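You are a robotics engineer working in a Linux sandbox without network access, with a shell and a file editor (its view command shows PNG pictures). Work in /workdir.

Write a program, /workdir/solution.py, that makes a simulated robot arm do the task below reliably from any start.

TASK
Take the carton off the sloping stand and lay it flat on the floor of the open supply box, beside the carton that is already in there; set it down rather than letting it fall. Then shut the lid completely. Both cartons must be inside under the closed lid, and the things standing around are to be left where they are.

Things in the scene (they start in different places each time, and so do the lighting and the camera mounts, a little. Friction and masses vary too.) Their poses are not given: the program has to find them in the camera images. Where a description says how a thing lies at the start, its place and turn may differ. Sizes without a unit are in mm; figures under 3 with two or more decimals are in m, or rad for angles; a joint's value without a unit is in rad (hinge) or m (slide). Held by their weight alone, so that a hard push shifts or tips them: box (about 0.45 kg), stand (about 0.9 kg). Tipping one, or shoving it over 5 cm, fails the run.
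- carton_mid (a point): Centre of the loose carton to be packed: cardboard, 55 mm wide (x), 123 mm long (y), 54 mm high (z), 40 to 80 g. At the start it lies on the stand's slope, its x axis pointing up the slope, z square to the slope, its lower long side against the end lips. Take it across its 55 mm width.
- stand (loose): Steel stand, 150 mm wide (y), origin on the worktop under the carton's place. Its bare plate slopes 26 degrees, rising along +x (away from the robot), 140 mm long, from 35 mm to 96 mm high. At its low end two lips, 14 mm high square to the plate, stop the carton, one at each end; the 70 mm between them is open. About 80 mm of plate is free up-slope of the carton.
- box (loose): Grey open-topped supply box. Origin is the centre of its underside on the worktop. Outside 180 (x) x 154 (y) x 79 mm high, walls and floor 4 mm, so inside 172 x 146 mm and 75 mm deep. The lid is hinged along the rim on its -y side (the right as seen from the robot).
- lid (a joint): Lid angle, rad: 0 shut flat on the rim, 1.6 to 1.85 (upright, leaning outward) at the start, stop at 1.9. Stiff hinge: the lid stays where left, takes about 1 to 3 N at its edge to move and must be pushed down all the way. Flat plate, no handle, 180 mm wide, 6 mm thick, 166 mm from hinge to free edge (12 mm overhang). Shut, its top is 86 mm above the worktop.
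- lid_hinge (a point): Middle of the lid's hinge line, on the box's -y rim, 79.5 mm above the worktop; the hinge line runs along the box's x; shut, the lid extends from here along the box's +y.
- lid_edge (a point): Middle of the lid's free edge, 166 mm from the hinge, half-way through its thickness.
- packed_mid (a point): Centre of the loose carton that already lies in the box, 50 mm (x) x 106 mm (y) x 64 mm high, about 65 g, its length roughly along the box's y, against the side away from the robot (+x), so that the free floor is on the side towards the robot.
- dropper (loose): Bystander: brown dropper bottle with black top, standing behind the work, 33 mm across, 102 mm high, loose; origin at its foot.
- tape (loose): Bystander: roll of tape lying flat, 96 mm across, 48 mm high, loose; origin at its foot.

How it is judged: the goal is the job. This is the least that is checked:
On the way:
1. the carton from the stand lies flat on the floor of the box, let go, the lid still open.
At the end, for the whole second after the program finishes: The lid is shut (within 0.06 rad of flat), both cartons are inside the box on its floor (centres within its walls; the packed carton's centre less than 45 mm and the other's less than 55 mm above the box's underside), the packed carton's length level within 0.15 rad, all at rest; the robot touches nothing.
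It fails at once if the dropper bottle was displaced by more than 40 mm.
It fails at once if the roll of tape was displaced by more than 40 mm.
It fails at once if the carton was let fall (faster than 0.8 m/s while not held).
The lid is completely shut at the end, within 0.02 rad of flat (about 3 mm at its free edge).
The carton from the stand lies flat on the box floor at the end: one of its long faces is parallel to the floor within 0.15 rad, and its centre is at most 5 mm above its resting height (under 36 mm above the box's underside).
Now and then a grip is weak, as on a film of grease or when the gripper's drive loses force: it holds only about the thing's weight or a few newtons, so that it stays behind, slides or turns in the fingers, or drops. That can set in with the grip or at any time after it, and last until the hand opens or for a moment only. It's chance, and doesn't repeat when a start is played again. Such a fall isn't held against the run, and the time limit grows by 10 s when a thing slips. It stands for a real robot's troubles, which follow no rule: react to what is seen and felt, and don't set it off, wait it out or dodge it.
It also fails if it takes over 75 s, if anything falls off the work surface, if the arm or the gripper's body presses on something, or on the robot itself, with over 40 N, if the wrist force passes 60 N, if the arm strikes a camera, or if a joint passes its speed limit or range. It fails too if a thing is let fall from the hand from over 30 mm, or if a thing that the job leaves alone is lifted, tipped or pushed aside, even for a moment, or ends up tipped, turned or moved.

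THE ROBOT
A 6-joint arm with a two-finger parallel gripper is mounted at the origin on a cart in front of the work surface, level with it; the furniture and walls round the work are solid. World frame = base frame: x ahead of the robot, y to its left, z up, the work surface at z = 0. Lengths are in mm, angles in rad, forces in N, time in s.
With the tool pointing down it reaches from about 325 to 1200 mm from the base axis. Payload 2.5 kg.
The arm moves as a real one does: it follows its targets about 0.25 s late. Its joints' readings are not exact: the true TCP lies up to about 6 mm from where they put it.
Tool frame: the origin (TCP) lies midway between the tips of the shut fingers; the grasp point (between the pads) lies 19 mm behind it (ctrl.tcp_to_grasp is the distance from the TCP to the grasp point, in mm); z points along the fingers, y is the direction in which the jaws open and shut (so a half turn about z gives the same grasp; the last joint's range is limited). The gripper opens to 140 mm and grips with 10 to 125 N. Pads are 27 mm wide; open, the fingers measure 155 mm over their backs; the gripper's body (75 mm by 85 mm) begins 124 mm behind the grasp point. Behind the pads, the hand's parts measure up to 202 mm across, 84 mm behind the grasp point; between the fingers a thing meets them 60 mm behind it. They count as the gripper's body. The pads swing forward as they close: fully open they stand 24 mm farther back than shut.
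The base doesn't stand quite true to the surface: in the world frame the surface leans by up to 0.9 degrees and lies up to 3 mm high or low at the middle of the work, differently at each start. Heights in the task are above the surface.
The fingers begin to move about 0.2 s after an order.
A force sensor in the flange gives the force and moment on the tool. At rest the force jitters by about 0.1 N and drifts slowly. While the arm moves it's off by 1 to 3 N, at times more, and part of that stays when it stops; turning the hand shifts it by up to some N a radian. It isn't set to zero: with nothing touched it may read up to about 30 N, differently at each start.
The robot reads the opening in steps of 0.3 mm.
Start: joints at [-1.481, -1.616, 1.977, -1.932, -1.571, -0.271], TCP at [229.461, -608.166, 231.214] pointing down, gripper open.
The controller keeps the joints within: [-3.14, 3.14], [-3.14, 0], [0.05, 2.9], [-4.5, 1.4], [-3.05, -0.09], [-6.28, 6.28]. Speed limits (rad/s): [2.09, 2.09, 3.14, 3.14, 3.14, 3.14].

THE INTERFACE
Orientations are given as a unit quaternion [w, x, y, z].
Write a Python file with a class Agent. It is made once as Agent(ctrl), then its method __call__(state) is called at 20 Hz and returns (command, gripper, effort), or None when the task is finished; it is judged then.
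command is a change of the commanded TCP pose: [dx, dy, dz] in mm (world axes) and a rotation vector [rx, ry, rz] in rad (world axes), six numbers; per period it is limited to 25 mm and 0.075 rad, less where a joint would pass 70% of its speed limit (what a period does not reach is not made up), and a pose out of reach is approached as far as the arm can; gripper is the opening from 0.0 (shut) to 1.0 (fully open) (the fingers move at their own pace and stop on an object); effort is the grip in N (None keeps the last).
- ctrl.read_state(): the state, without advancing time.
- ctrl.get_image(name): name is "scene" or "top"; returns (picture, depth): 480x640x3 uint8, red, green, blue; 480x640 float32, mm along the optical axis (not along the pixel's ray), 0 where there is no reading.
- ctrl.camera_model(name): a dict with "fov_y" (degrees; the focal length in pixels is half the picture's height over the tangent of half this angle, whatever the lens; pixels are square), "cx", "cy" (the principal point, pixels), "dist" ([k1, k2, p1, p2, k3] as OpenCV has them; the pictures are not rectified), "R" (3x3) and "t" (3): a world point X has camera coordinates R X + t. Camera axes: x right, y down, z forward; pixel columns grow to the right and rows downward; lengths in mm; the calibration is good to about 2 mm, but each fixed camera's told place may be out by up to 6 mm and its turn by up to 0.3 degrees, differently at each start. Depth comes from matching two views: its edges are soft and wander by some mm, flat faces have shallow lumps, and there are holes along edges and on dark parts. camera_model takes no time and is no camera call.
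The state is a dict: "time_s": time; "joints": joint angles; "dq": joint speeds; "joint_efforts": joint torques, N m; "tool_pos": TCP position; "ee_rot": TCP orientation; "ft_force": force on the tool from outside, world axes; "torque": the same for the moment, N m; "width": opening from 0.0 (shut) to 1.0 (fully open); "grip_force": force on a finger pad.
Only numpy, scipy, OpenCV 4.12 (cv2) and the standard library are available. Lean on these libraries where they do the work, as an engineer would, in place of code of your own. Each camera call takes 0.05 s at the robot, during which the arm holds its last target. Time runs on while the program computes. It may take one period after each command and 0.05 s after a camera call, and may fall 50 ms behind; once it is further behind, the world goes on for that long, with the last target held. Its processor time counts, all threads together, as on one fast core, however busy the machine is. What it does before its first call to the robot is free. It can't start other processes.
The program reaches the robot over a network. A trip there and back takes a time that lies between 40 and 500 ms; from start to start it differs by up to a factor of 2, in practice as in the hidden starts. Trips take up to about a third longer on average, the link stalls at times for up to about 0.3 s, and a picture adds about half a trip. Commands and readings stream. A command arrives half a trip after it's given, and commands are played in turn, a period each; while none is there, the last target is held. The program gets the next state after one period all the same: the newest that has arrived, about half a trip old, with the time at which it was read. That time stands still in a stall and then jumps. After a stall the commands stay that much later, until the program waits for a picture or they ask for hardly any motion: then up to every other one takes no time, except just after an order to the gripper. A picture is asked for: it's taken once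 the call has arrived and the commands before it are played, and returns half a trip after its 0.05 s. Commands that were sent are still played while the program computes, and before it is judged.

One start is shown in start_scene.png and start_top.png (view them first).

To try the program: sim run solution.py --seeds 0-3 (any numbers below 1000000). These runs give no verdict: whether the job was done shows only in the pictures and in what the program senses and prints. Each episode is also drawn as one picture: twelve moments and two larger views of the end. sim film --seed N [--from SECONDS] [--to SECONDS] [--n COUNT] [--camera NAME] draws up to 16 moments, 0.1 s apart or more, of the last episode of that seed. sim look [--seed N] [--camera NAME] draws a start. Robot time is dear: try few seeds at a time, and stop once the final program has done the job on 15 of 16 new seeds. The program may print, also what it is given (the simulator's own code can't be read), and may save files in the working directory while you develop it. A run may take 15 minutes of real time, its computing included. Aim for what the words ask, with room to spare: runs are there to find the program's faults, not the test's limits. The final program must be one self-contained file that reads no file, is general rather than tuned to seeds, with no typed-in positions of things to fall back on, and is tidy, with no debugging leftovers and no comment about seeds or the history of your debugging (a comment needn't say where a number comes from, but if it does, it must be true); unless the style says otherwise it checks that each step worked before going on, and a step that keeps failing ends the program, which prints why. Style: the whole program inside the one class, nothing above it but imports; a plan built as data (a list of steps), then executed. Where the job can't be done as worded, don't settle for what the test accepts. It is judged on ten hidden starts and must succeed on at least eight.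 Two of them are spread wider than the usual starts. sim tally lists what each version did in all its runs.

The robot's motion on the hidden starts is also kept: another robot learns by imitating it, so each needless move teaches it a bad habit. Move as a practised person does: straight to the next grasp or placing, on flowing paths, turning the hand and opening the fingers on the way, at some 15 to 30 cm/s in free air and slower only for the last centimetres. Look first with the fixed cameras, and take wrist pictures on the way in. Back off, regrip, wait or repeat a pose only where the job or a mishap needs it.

View /workdir/start_scene.png

View /workdir/start_top.png

```bash
cd /workdir; ls -la; sim --help; sim run --help; sim film --help; sim look --help; nproc; python3 -V
```

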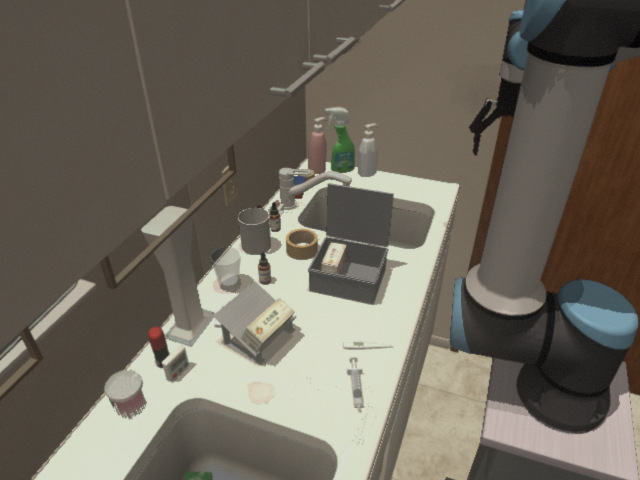

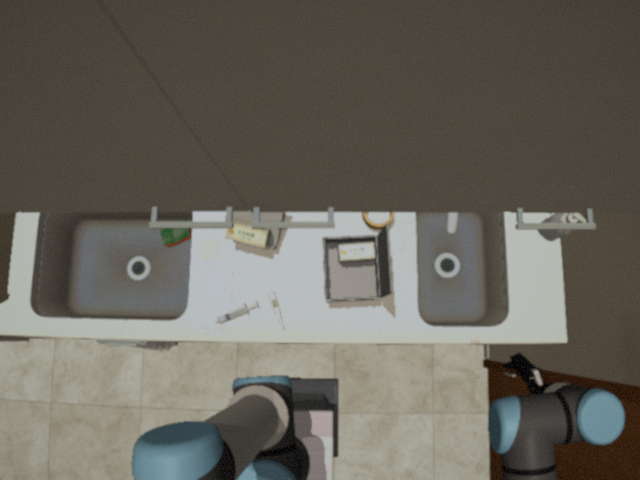

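```text
total 888
drwxr-xr-x  3 agent agent   4096 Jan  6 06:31 .
drwxr-xr-x 23 root  root    4096 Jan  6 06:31 ..
drwxr-xr-x  2 agent agent   4096 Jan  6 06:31 pics
-rw-r--r--  1 agent agent 429192 Jan  1  1970 start_scene.png
-rw-r--r--  1 agent agent 465898 Jan  1  1970 start_top.png
usage: sim [-h] {run,look,film,tally} ...

positional arguments:
  {run,look,film,tally}

options:
  -h, --help            show this help message and exit
usage: sim run [-h] [--seeds SEEDS] [--film] program

positional arguments:
  program

options:
  -h, --help     show this help message and exit
  --seeds SEEDS
  --film
usage: sim film [-h] [--seed SEED] [--from START] [--to STOP] [--n N]
                [--camera CAMERA]

options:
  -h, --help       show this help message and exit
  --seed SEED
  --from START
  --to STOP
  --n N
  --camera CAMERA
usage: sim look [-h] [--seed SEED] [--camera CAMERA]

options:
  -h, --help       show this help message and exit
  --seed SEED
  --camera CAMERA
4
Python 3.13.15
```

```bash
cd /workdir; mkdir -p data; cat > grab.py <<'E'
import numpy as np, pickle, time, os, glob
class Agent:
    def __init__(s, ctrl):
        s.c=ctrl
        d={}
        d['st']=ctrl.read_state()
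        for n in ('scene','top'):
            d[n]=ctrl.get_image(n); d[n+'_m']=ctrl.camera_model(n)
            print(n, ctrl.read_state()['time_s'])
        for n in ('scene','top'):
            d[n+'2']=ctrl.get_image(n)
        print(d['st'], d['scene_m'], d['top_m'], ctrl.tcp_to_grasp, [a for a in dir(ctrl) if a[0]!='_'])
        pickle.dump(d,open('data/g_%d.pkl'%int(time.time()*1000),'wb'))
    def __call__(s, st):
        return None
E
sim run grab.py --seeds 0-1; ls data pics
```

```text
seed 0: ran (1.96 s)
  peaks (forces smoothed over 0.04 s; joint_speed as a share of its limit): {'wrist_N': 0.03, 'joint_speed': 0.0}
  printed:
    scene 0.1333
    top 0.2917
    {'time_s': 0.0, 'joints': array([-1.48101134, -1.61630624,  1.977422  , -1.93189567, -1.57079896,
           -0.27103012]), 'dq': array([ 0.00034461, -0.00023023, -0.00127026, -0.00041205, -0.00174985,
            0.0001573 ]), 'joint_efforts': array([-2.85753733e-01, -3.93669305e+01, -4.49268056e+01, -4.29920659e+00,
            7.63038518e-03,  2.00774588e-03]), 'tool_pos': array([ 229.45307482, -608.15430833,  231.20261494]), 'ee_rot': array([-5.46047873e-06,  8.22507438e-01, -5.68754354e-01, -6.26357915e-06]), 'ft_force': array([ 2.38690132,  4.10260175, -6.84091774]), 'torque': array([ 0.13490412, -0.01517503,  0.03870801]), 'grip_force': 0.0, 'width': 0.9997714285714285} {'fov_y': 50.70760308760654, 'cx': 310.3501378106445, 'cy': 245.4583310697631, 'dist': array([-0.05703488,  0.        ,  0.        ,  0.        ,  0.        ]), 'R': array([[-0.94303234, -0.33197901, -0.02190762],
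           [-0.18194828,  0.56973664, -0.80143308],
           [ 0.27854053, -0.75179126, -0.59768309]]), 't': array([ 534.90484528,  309.47616056, 1079.60035004])} {'fov_y': 52.217371364996026, 'cx': 322.3544106517039, 'cy': 241.9660886717049, 'dist': array([-0.11057146,  0.        ,  0.        ,  0.        ,  0.        ]), 'R': array([[ 0.00252412, -0.99922483, -0.03928584],
           [-0.9810225 ,  0.00514237, -0.19382574],
           [ 0.19387752,  0.03902953, -0.98024905]]), 't': array([ -93.72294763,  663.08856742, 1352.43830954])} 18.8 ['IKError', 'camera_model', 'get_image', 'read_state', 'tcp_to_grasp']
seed 1: ran (2.11 s)
  peaks (forces smoothed over 0.04 s; joint_speed as a share of its limit): {'wrist_N': 0.03, 'joint_speed': 0.0}
  printed:
    scene 0.15
    top 0.35
    {'time_s': 0.0, 'joints': array([-1.48099772, -1.61629342,  1.97740247, -1.93190966, -1.57079512,
           -0.27099311]), 'dq': array([-9.88971200e-05,  9.48247963e-05, -9.44134696e-04,  2.15794731e-04,
            1.10175330e-03,  9.03382957e-04]), 'joint_efforts': array([ 5.05089653e-01, -4.00135237e+01, -4.47823216e+01, -4.27992594e+00,
            4.37798410e-02,  4.68933106e-03]), 'tool_pos': array([ 229.4642333 , -608.16765571,  231.20903517]), 'ee_rot': array([ 1.25662466e-06,  8.22500788e-01, -5.68763970e-01,  1.83592711e-06]), 'ft_force': array([ 0.47694573, -4.25694443, -1.77335357]), 'torque': array([0.01509191, 0.00469965, 0.00467109]), 'grip_force': 0.0, 'width': 0.9997714285714285} {'fov_y': 50.70760308760654, 'cx': 310.3501378106445, 'cy': 245.4583310697631, 'dist': array([-0.05703488,  0.        ,  0.        ,  0.        ,  0.        ]), 'R': array([[-0.92753935, -0.37363687,  0.00813907],
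           [-0.22982881,  0.55309743, -0.80078833],
           [ 0.29470235, -0.74463328, -0.59889214]]), 't': array([ 572.67654806,  322.81862546, 1079.87996803])} {'fov_y': 52.217371364996026, 'cx': 322.3544106517039, 'cy': 241.9660886717049, 'dist': array([-0.11057146,  0.        ,  0.        ,  0.        ,  0.        ]), 'R': array([[-0.01945964, -0.99939683, -0.02876262],
           [-0.98729442,  0.02374583, -0.15711735],
           [ 0.15770557,  0.02533973, -0.98716101]]), 't': array([ -97.64704443,  631.4795781 , 1367.58048813])} 18.8 ['IKError', 'camera_model', 'get_image', 'read_state', 'tcp_to_grasp']
2 run
data:
g_1799217135911.pkl
g_1799217135946.pkl

pics:
```

```bash
cd /workdir; rm data/*; sed -i "s/print(d\['st'\].*/print('saved', int(time.time()*1000))/; s/print(n, ctrl.*/pass/" grab.py; cat > grab.py <<'E'
import numpy as np, pickle, time, os, glob
class Agent:
    def __init__(s, ctrl):
        d={}
        d['st']=ctrl.read_state()
        for n in ('scene','top'):
            d[n]=ctrl.get_image(n); d[n+'_m']=ctrl.camera_model(n)
        for n in ('scene','top'):
            d[n+'2']=ctrl.get_image(n)
        f='data/g_%d.pkl'%time.time_ns()
        print(f)
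        pickle.dump(d,open(f,'wb'))
    def __call__(s, st):
        return None
E
sim run grab.py --seeds 0-15 > g.log; python3 - <<'E'
import re,os
t=open('g.log').read()
for s,f in re.findall(r'seed (\d+):.*?(data/g_\d+.pkl)',t,re.S):
    os.rename(f,'data/s%s.pkl'%s)
E
ls data pics; tail -5 g.log; python3 -c "import matplotlib"
```

```text
data:
s0.pkl
s1.pkl
s10.pkl
s11.pkl
s12.pkl
s13.pkl
s14.pkl
s15.pkl
s2.pkl
s3.pkl
s4.pkl
s5.pkl
s6.pkl
s7.pkl
s8.pkl
s9.pkl

pics:
seed 15: ran (1.92 s)
  peaks (forces smoothed over 0.04 s; joint_speed as a share of its limit): {'wrist_N': 0.04, 'joint_speed': 0.0}
  printed:
    data/g_1799217171623003091.pkl
16 run
Traceback (most recent call last):
  File "<string>", line 1, in <module>
    import matplotlib
ModuleNotFoundError: No module named 'matplotlib'
```

```bash
cd /workdir; cat > util.py <<'E'
import numpy as np, cv2, pickle
def load(s): return pickle.load(open(f'data/s{s}.pkl','rb'))
def cloud(depth,m):
    f=240/np.tan(np.radians(m['fov_y'])/2)
    K=np.array([[f,0,m['cx']],[0,f,m['cy']],[0,0,1]])
    u,v=np.meshgrid(np.arange(640.),np.arange(480.))
    n=cv2.undistortPoints(np.stack([u,v],-1).reshape(-1,1,2),K,m['dist']).reshape(480,640,2)
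    c=np.dstack([n*depth[...,None],depth])
    return (c-m['t'])@m['R']
E
python3 - <<'E'
from util import *
a=[];b=[]
for s in range(16):
    d=load(s)
    a.append(d['scene'][0][150:420,130:450,::-1]); b.append(cv2.resize(d['top'][0][180:360,180:460,::-1],None,fx=1.5,fy=1.5))
    if s<2:
        for n in('scene','top'): m=d[n+'_m']; print(n,-m['R'].T@m['t'])
cv2.imwrite('pics/a.png',cv2.resize(np.vstack([np.hstack(a[i*4:i*4+4]) for i in range(4)]),None,fx=1.3,fy=1.3))
cv2.imwrite('pics/b.png',np.vstack([np.hstack(b[i*4:i*4+4]) for i in range(4)]))
d=load(0);o=[]
for n in('scene','top'):
    P=cloud(d[n][1],d[n+'_m']);h=cv2.applyColorMap(np.clip((P[...,2]+20)/160*255,0,255).astype('uint8'),cv2.COLORMAP_TURBO);h[d[n][1]==0]=0
    r=(slice(150,420),slice(130,450)) if n=='scene' else (slice(150,420),slice(160,480))
    o.append(np.hstack([d[n][0][r][...,::-1],h[r]]))
cv2.imwrite('pics/c.png',cv2.resize(np.vstack(o),None,fx=2.5,fy=2.5,interpolation=cv2.INTER_NEAREST))
E
```

View /workdir/pics/a.png

View /workdir/pics/b.png

View /workdir/pics/c.png

```text
scene [260.02876391 812.89137674 905.00179825]
top [ 388.53398742 -149.84518278 1450.5680205 ]
scene [287.12989011 839.53748782 900.5799641 ]
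top [ 405.88102706 -147.2372717  1446.42994025]
```

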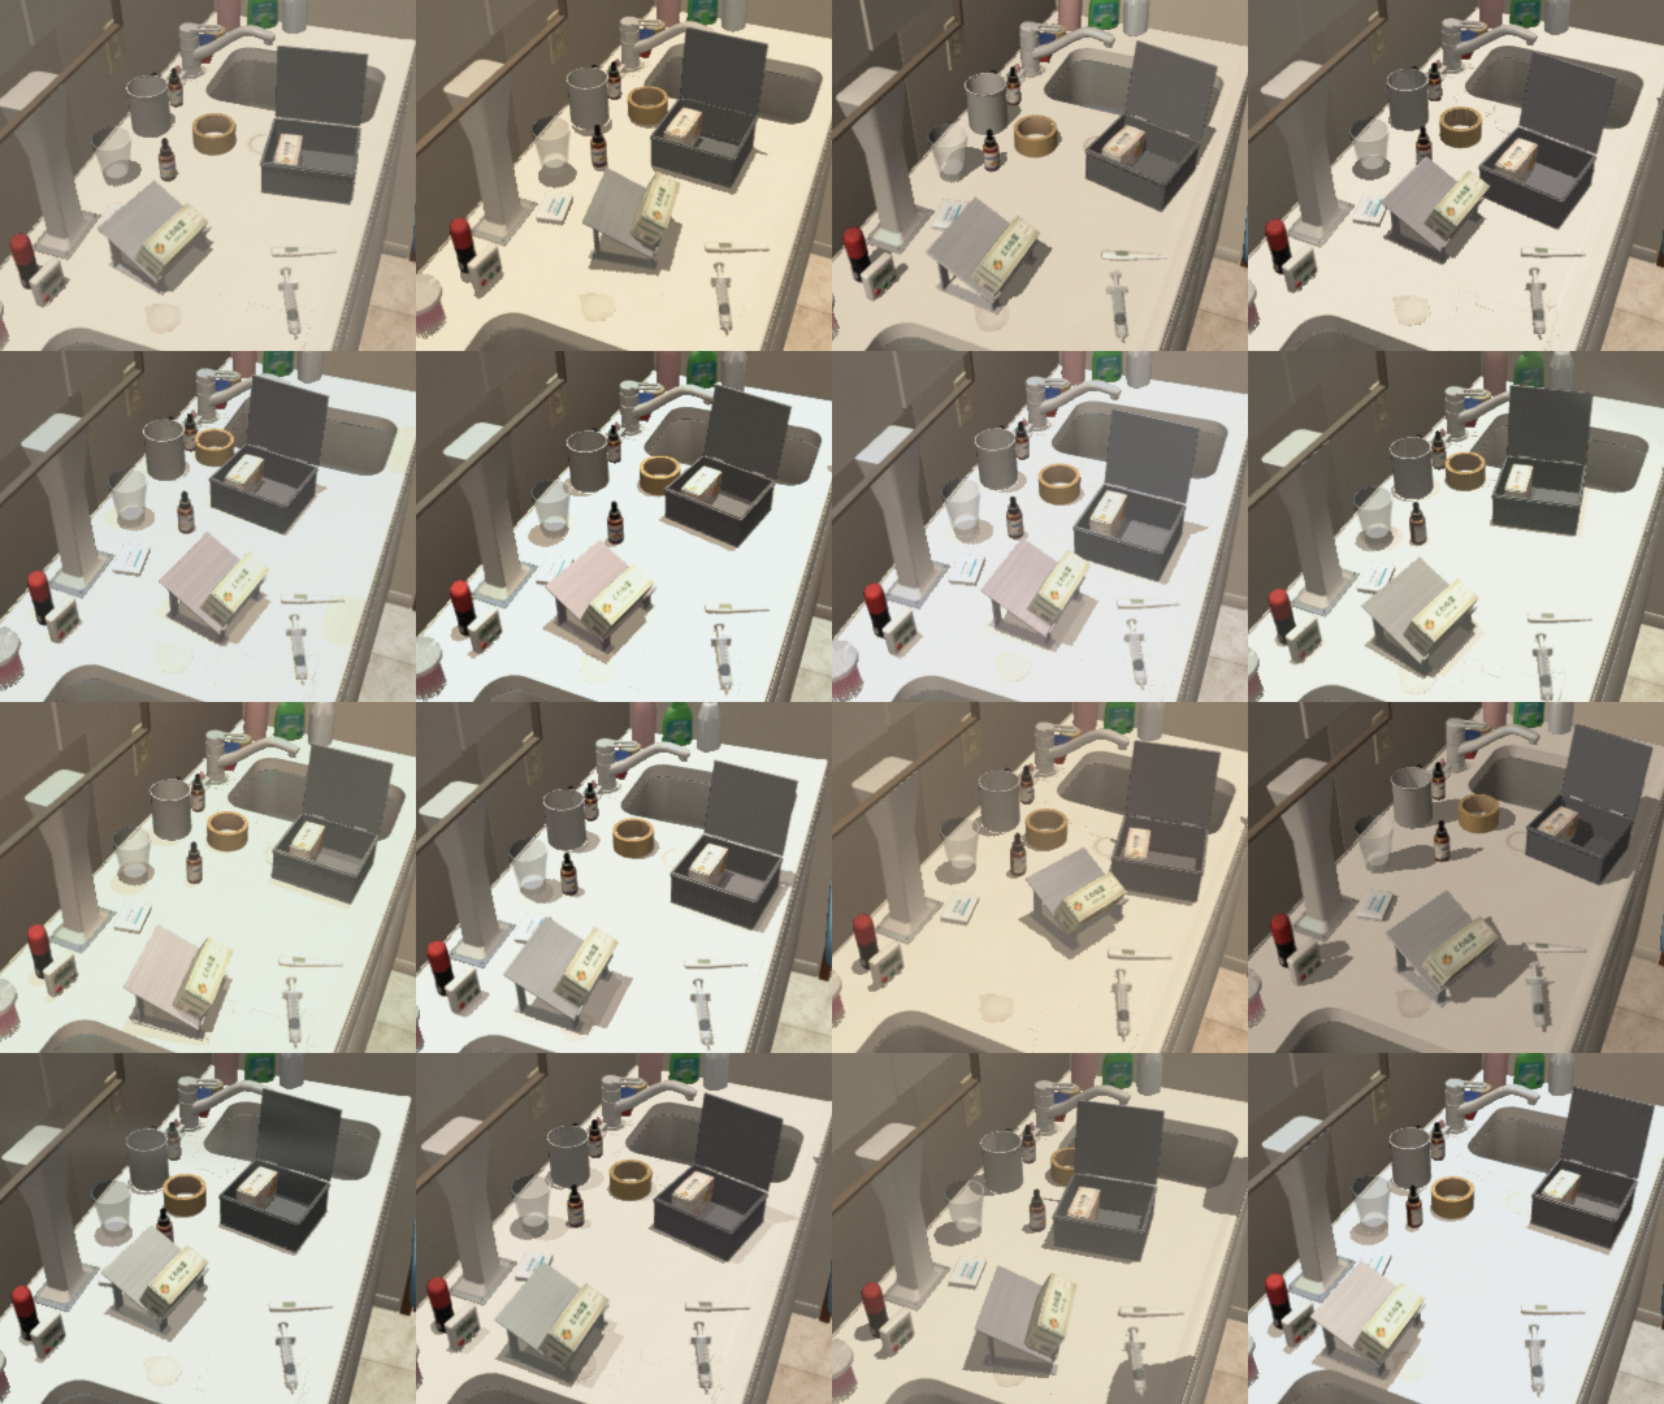

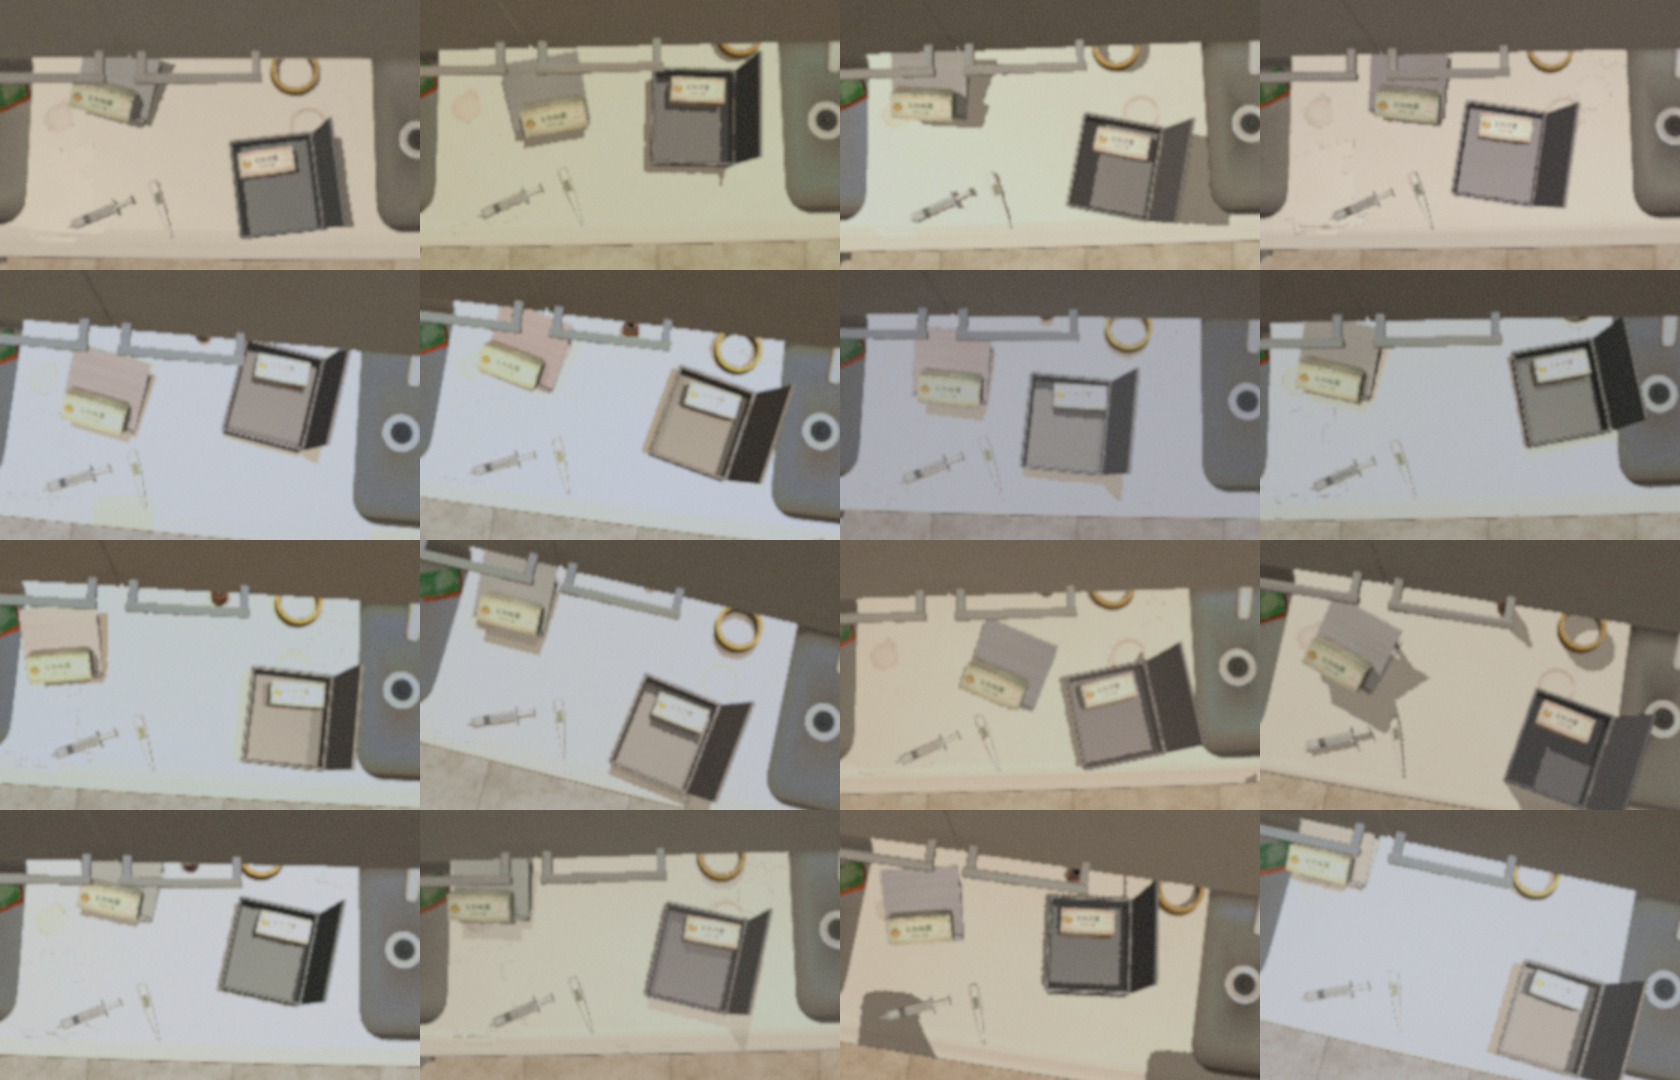

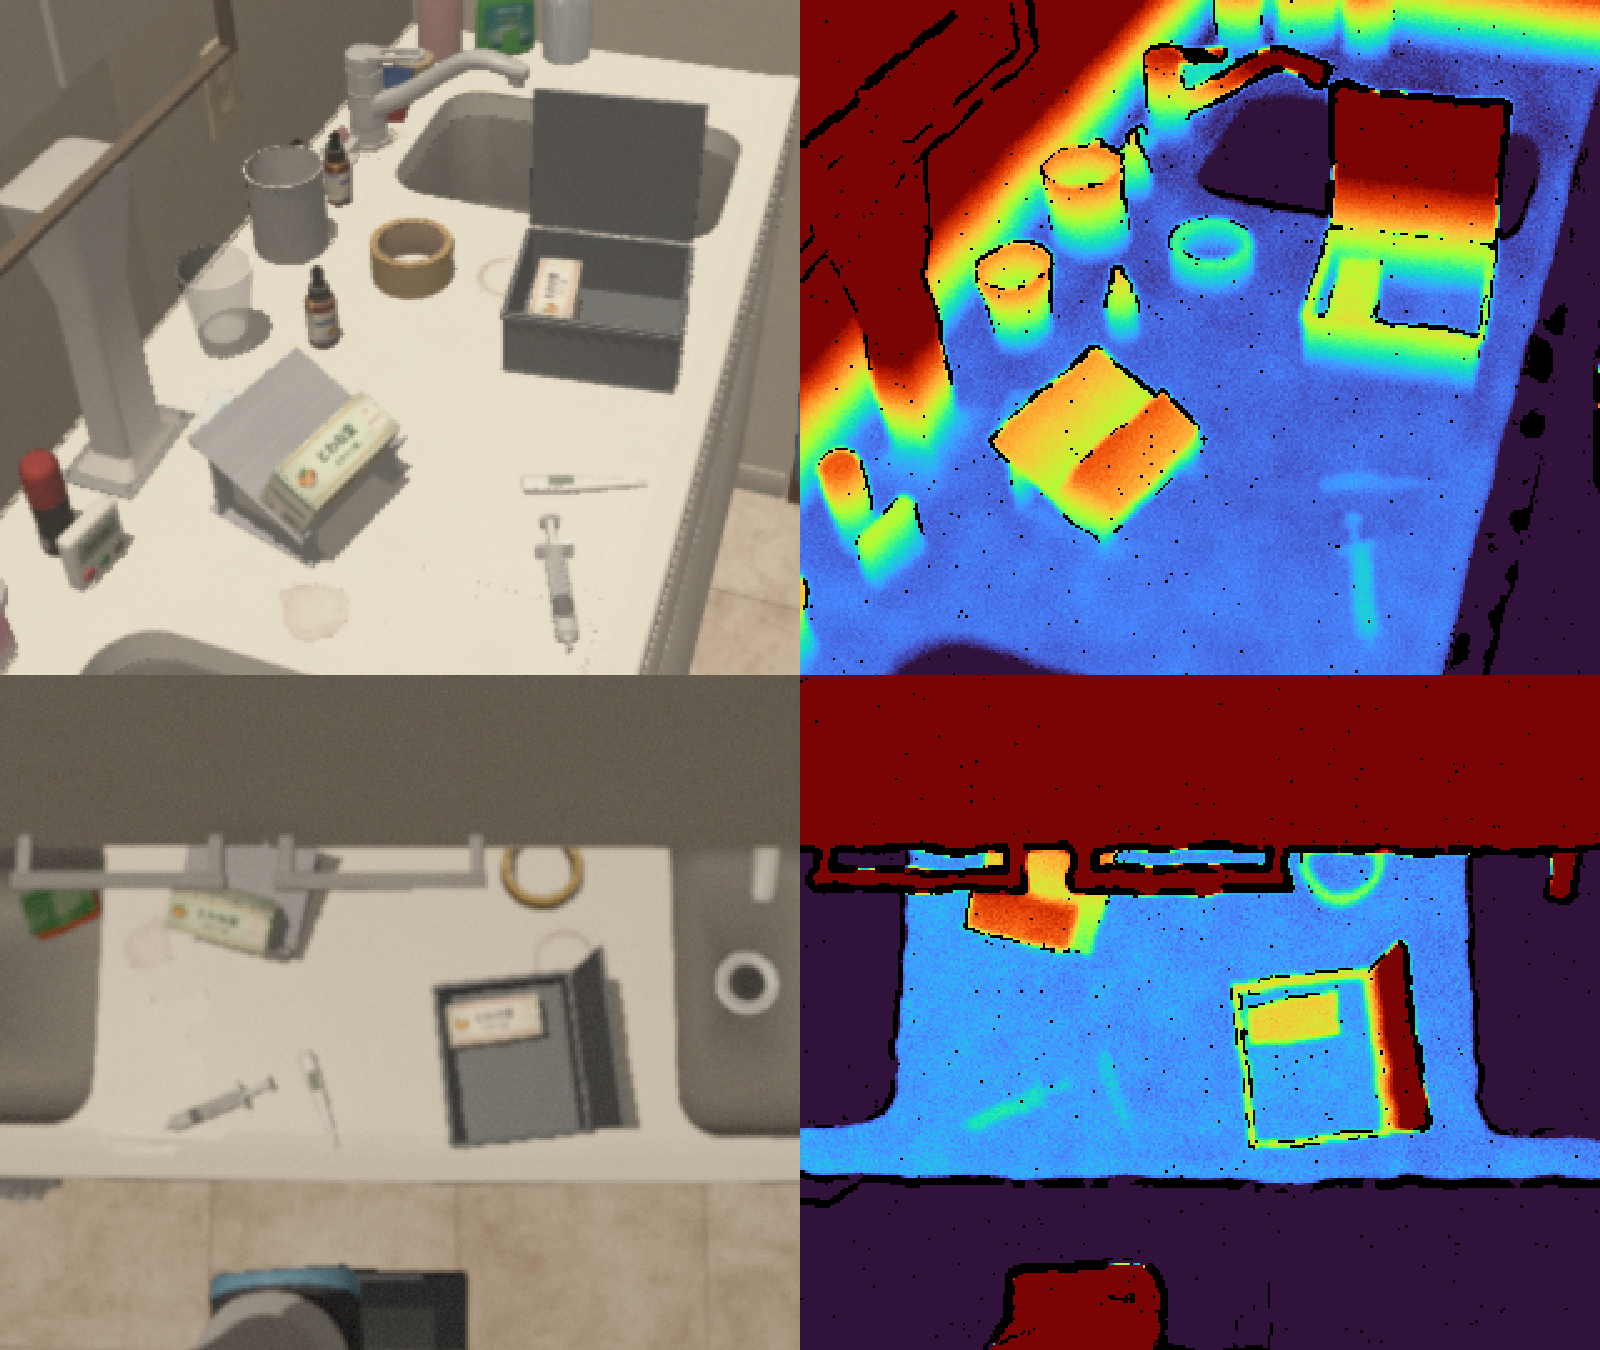

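```bash
cd /workdir; python3 - <<'E'
from util import *
for s in range(16):
    d=load(s); out=[]
    for n in('scene','top'):
        P=cloud(d[n][1],d[n+'_m'])[d[n][1]>0]
        Q=P[(abs(P[:,2])<20)&(P[:,0]>400)&(P[:,0]<850)&(abs(P[:,1]+50)<350)]
        k=np.ones(len(Q),bool)
        for th in (8,5,4,3):
            A=np.c_[Q[:,0]-600,Q[:,1]+50,np.ones(len(Q))]
            c=np.linalg.lstsq(A[k],Q[k,2],rcond=None)[0]; r=Q[:,2]-A@c; k=abs(r)<th
        out.append('%s %.2f %.2f deg z0 %.1f sd %.2f'%(n,*np.degrees(c[:2]),c[2],r[abs(r)<8].std()))
    print(s,out)
d=load(0)
im=np.zeros((1000,1800,3),'uint8')+40
for n in('scene','top'):
    P=cloud(d[n][1],d[n+'_m'])[d[n][1]>0];C=d[n][0][d[n][1]>0][:,::-1]
    k=(P[:,0]>300)&(P[:,0]<1100)&(abs(P[:,1])<500)&(P[:,2]>-100)&(P[:,2]<890)
    im[(899-P[k,2]).astype(int),(P[k,0]-300).astype(int)]=C[k] if n=='scene' else (0,255,255)
    k=(P[:,0]>200)&(P[:,0]<1100)&(abs(P[:,1]+200)<499)&(P[:,2]>-100)&(P[:,2]<300)
    im[(1100-P[k,0]).astype(int),(800+300-P[k,1]).astype(int)]=C[k]
for i in range(10):
    cv2.line(im,(0,899-i*100),(800,899-i*100),(0,0,255));cv2.line(im,(i*100,0),(i*100,1000),(0,0,255))
cv2.imwrite('pics/a.png',im)
E
```

View /workdir/pics/a.png

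```text
0 ['scene -0.17 0.66 deg z0 -0.1 sd 2.70', 'top -0.42 0.36 deg z0 11.3 sd 3.35']
1 ['scene -0.68 0.16 deg z0 -6.0 sd 2.64', 'top -0.81 0.06 deg z0 1.2 sd 3.41']
2 ['scene 0.28 0.84 deg z0 -6.7 sd 2.64', 'top 0.04 0.49 deg z0 1.6 sd 3.56']
3 ['scene 0.97 0.10 deg z0 -0.1 sd 2.74', 'top 0.70 -0.00 deg z0 3.1 sd 3.49']
4 ['scene -0.59 -0.18 deg z0 4.2 sd 2.58', 'top -0.17 -0.25 deg z0 -3.0 sd 3.44']
5 ['scene -0.05 0.62 deg z0 2.9 sd 2.58', 'top -0.16 0.54 deg z0 -0.4 sd 3.45']
6 ['scene -0.44 0.08 deg z0 7.8 sd 2.64', 'top -0.60 0.02 deg z0 5.6 sd 3.50']
7 ['scene 0.26 0.83 deg z0 -2.4 sd 2.59', 'top 0.81 0.65 deg z0 3.3 sd 3.42']
8 ['scene -0.18 -0.20 deg z0 0.0 sd 2.71', 'top -0.89 -0.34 deg z0 4.2 sd 3.41']
9 ['scene -0.30 -0.06 deg z0 -1.9 sd 2.72', 'top -0.91 -0.44 deg z0 -1.2 sd 3.50']
10 ['scene -0.48 0.45 deg z0 3.7 sd 2.64', 'top -0.88 0.40 deg z0 0.0 sd 3.50']
11 ['scene 0.16 -0.45 deg z0 -3.7 sd 2.68', 'top -0.07 -0.43 deg z0 -2.1 sd 3.39']
12 ['scene 0.64 -0.59 deg z0 1.1 sd 2.56', 'top 0.91 -0.36 deg z0 3.7 sd 3.48']
13 ['scene -0.37 0.13 deg z0 2.7 sd 2.70', 'top -0.19 0.17 deg z0 4.6 sd 3.44']
14 ['scene 0.49 -0.11 deg z0 -3.6 sd 2.54', 'top 0.43 -0.38 deg z0 0.7 sd 3.43']
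15 ['scene 0.22 0.94 deg z0 -6.0 sd 2.63', 'top -0.27 0.64 deg z0 -2.0 sd 3.37']
```

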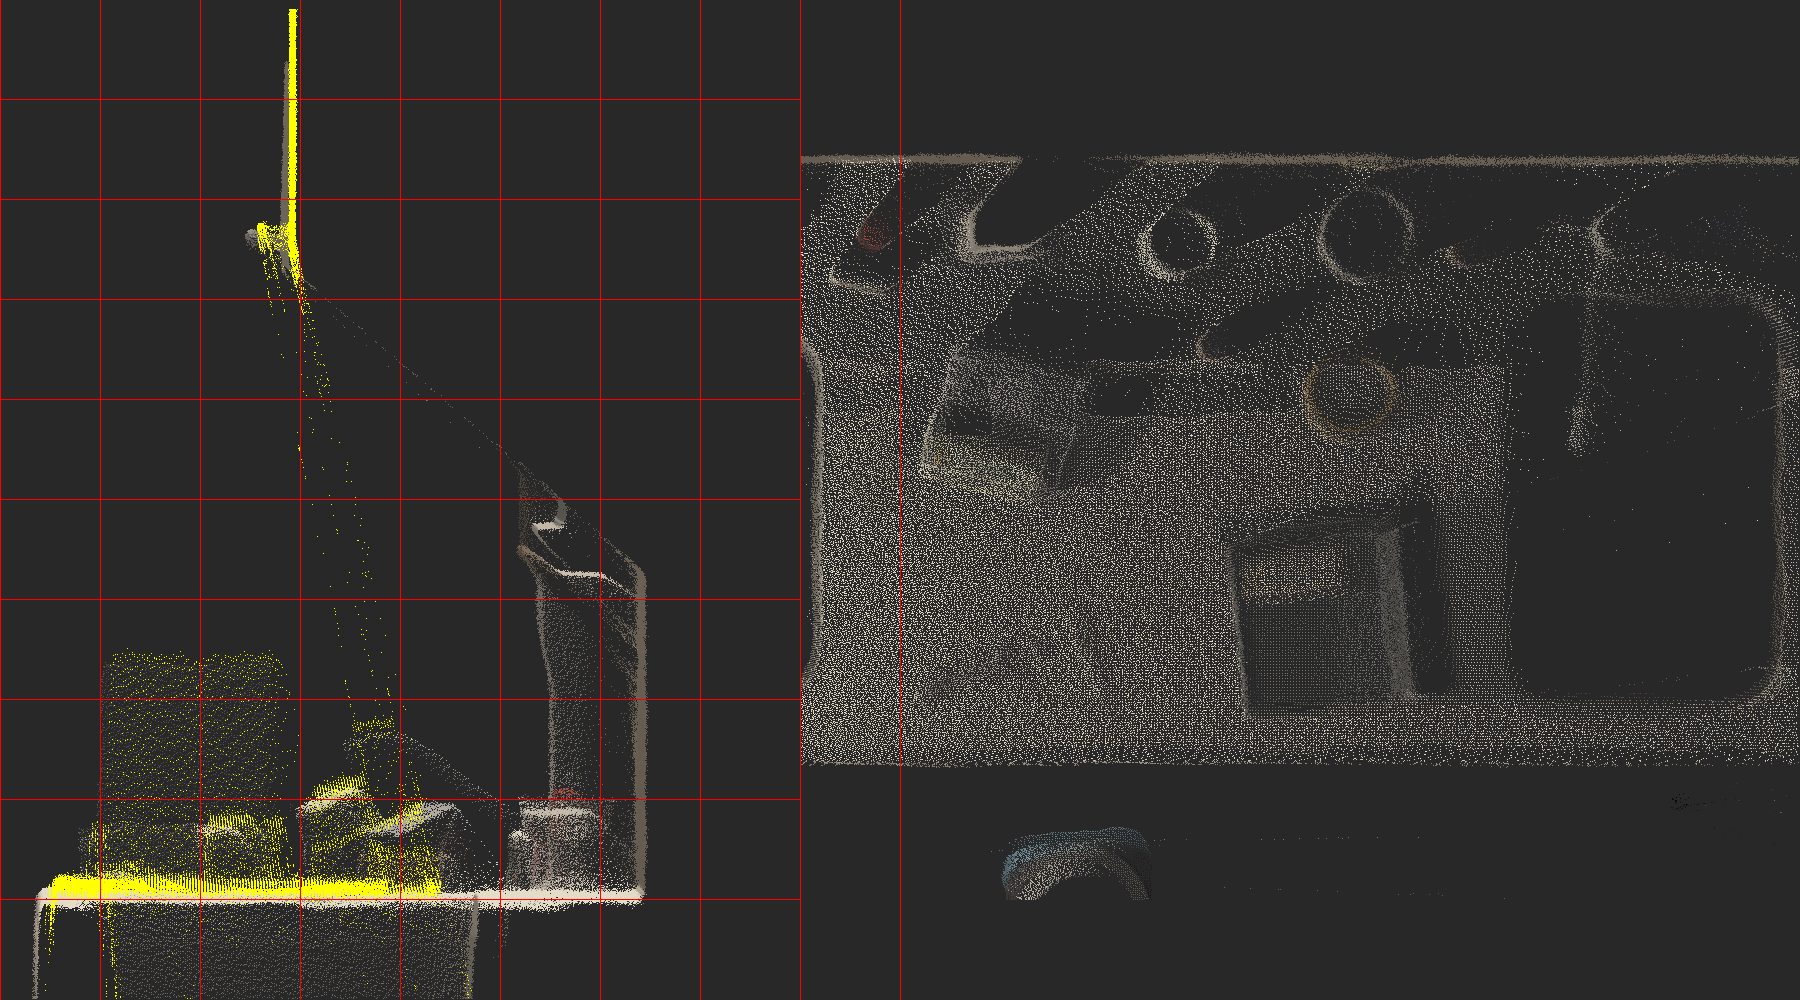

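```bash
cd /workdir; python3 - <<'E'
from util import *
for s in range(16):
    d=load(s); out=[]
    for n in('scene','top'):
        P=cloud(d[n][1],d[n+'_m'])[d[n][1]>0]
        Q=P[(P[:,2]>700)&(P[:,2]<800)&(abs(P[:,1])<400)&(P[:,0]>450)]
        c=np.polyfit(Q[:,1],Q[:,0],1)
        out.append('%s cab x %.1f yaw %.2f'%(n,c[1],np.degrees(c[0])))
    print(s,out)
d=load(3);o=[]
for n,r in(('scene',(slice(190,360),slice(220,410))),('top',(slice(200,330),slice(240,430)))):
    row=[d[n][0][r][...,::-1]]
    for k in (n,n+'2'):
        P=cloud(d[k][1],d[n+'_m']);h=cv2.applyColorMap(np.clip((P[...,2]+10)/130*255,0,255).astype('uint8'),cv2.COLORMAP_TURBO);h[d[k][1]==0]=0
        row.append(h[r])
    o.append(np.hstack(row))
    df=(d[n][1]-d[n+'2'][1])[r]; print(np.median(abs(df))*1.48/1.41)
cv2.imwrite('pics/c.png',cv2.resize(np.vstack(o),None,fx=3.3,fy=3.3,interpolation=cv2.INTER_NEAREST))
np.set_printoptions(linewidth=200,precision=0,suppress=True)
P=cloud(d['scene'][1],d['scene_m'])
for row in (225,226,227,290,291): print(d['scene'][1][row,305:395:1].astype(int))
E
```

View /workdir/pics/c.png

```text
0 ['scene cab x 584.8 yaw 0.20', 'top cab x 592.5 yaw 0.30']
1 ['scene cab x 601.2 yaw -0.03', 'top cab x 594.2 yaw 0.10']
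2 ['scene cab x 584.0 yaw -0.03', 'top cab x 590.3 yaw 0.18']
3 ['scene cab x 578.8 yaw -0.14', 'top cab x 577.1 yaw 0.06']
4 ['scene cab x 595.8 yaw -0.09', 'top cab x 592.4 yaw 0.40']
5 ['scene cab x 593.9 yaw -0.07', 'top cab x 588.4 yaw 0.36']
6 ['scene cab x 599.6 yaw -0.02', 'top cab x 595.2 yaw -0.08']
7 ['scene cab x 579.7 yaw 0.17', 'top cab x 581.1 yaw -0.09']
8 ['scene cab x 596.0 yaw 0.09', 'top cab x 592.1 yaw 0.23']
9 ['scene cab x 591.0 yaw 0.12', 'top cab x 602.8 yaw 0.29']
10 ['scene cab x 593.0 yaw 0.24', 'top cab x 597.0 yaw 0.17']
11 ['scene cab x 582.6 yaw -0.07', 'top cab x 577.8 yaw 0.10']
12 ['scene cab x 578.9 yaw 0.10', 'top cab x 579.6 yaw 0.34']
13 ['scene cab x 589.6 yaw 0.16', 'top cab x 596.6 yaw 0.23']
14 ['scene cab x 584.3 yaw -0.16', 'top cab x 581.3 yaw -0.07']
15 ['scene cab x 580.7 yaw 0.27', 'top cab x 587.1 yaw 0.09']
3.3493323
3.5278826
[   0    0    0    0    0    0    0    0    0 1807 1809 1824 1828 1858 1868 1876 1883 1889 1893 1902 1909 1904 1907 1899 1912 1910 1910 1910 1902 1893 1904 1902 1898 1898 1898 1836 1699    0 1401
 1368 1355 1354 1355 1350 1351 1352 1347 1350 1347 1342 1345 1344 1338 1339 1341 1341 1335 1338 1334 1331 1327 1330 1330 1328 1325 1327 1324 1321 1318 1321 1313 1315 1314 1311 1309 1307 1306 1303
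 1292 1300 1295 1300 1293 1295 1289 1293 1288 1289 1291 1284]
[1623 1632    0    0    0    0    0    0    0    0    0    0    0    0    0    0    0 1868 1887 1897 1899 1903 1907 1914 1905 1904 1915 1903 1904 1910 1912 1899 1903 1901 1890 1826 1666    0 1386
 1363 1361 1361 1357 1353 1358 1354 1352 1351 1350 1345 1342 1344 1347 1344 1339 1343 1335 1334 1335 1327 1327 1333 1328 1323 1324 1325 1324 1318 1318 1317 1316 1312 1316 1305 1307 1303 1306 1306
 1301 1297 1299 1298 1296 1292 1292 1289 1289 1287 1286 1282]
[1607 1600 1610 1608 1614 1612 1617 1626 1634 1635 1641 1644    0    0    0    0    0    0    0    0 1867 1884 1902 1911 1905 1906 1915 1906 1903 1900 1905 1913 1909 1902 1890 1822    0    0 1383
 1364 1362 1358 1358 1355    0 1350 1348 1347 1343 1344 1348 1341 1343 1341 1343 1337 1336 1335 1333 1338 1331 1330 1339 1331 1326 1324 1326 1322 1321 1316 1317 1311 1312 1311 1310 1312 1304 1303
 1302 1301 1298 1297 1293 1299 1296 1296 1291 1289 1283 1285]
[1223 1216 1216 1217 1225 1230 1237    0 1274 1292 1289 1292 1289 1283 1280 1282 1279 1274 1276 1270 1265 1266 1262 1265 1260 1261 1258 1253 1258 1254 1253 1254 1255 1258 1260 1269 1280 1289    0
    0 1336 1348 1351 1350 1354 1350 1354 1356 1358 1356 1355 1357 1363 1354 1360 1352 1358 1357 1360 1362 1359 1364 1361 1363 1362 1360 1359 1360 1361 1362 1362 1362 1359 1354 1345    0    0 1267
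 1261 1258 1264 1277 1285 1295 1303 1310 1321 1332 1336 1354]
[1210 1214 1216 1217 1216 1221 1227 1235    0 1281 1302 1292 1290 1290 1287 1281 1283 1276 1277 1273 1272 1262 1266 1267 1261 1263 1260 1259 1258 1255 1253 1255 1252 1251 1249 1254 1258 1265 1270
 1285    0    0    0    0 1334 1342 1352 1349 1353 1351 1351 1348 1351 1354 1354 1356 1364 1355 1357 1356 1357 1358 1359 1354 1355 1358 1354 1360 1355 1354 1357 1352 1353 1344    0    0 1264 1253
 1257 1261 1274 1277 1290 1298 1305 1317 1325 1336 1343 1354]
```

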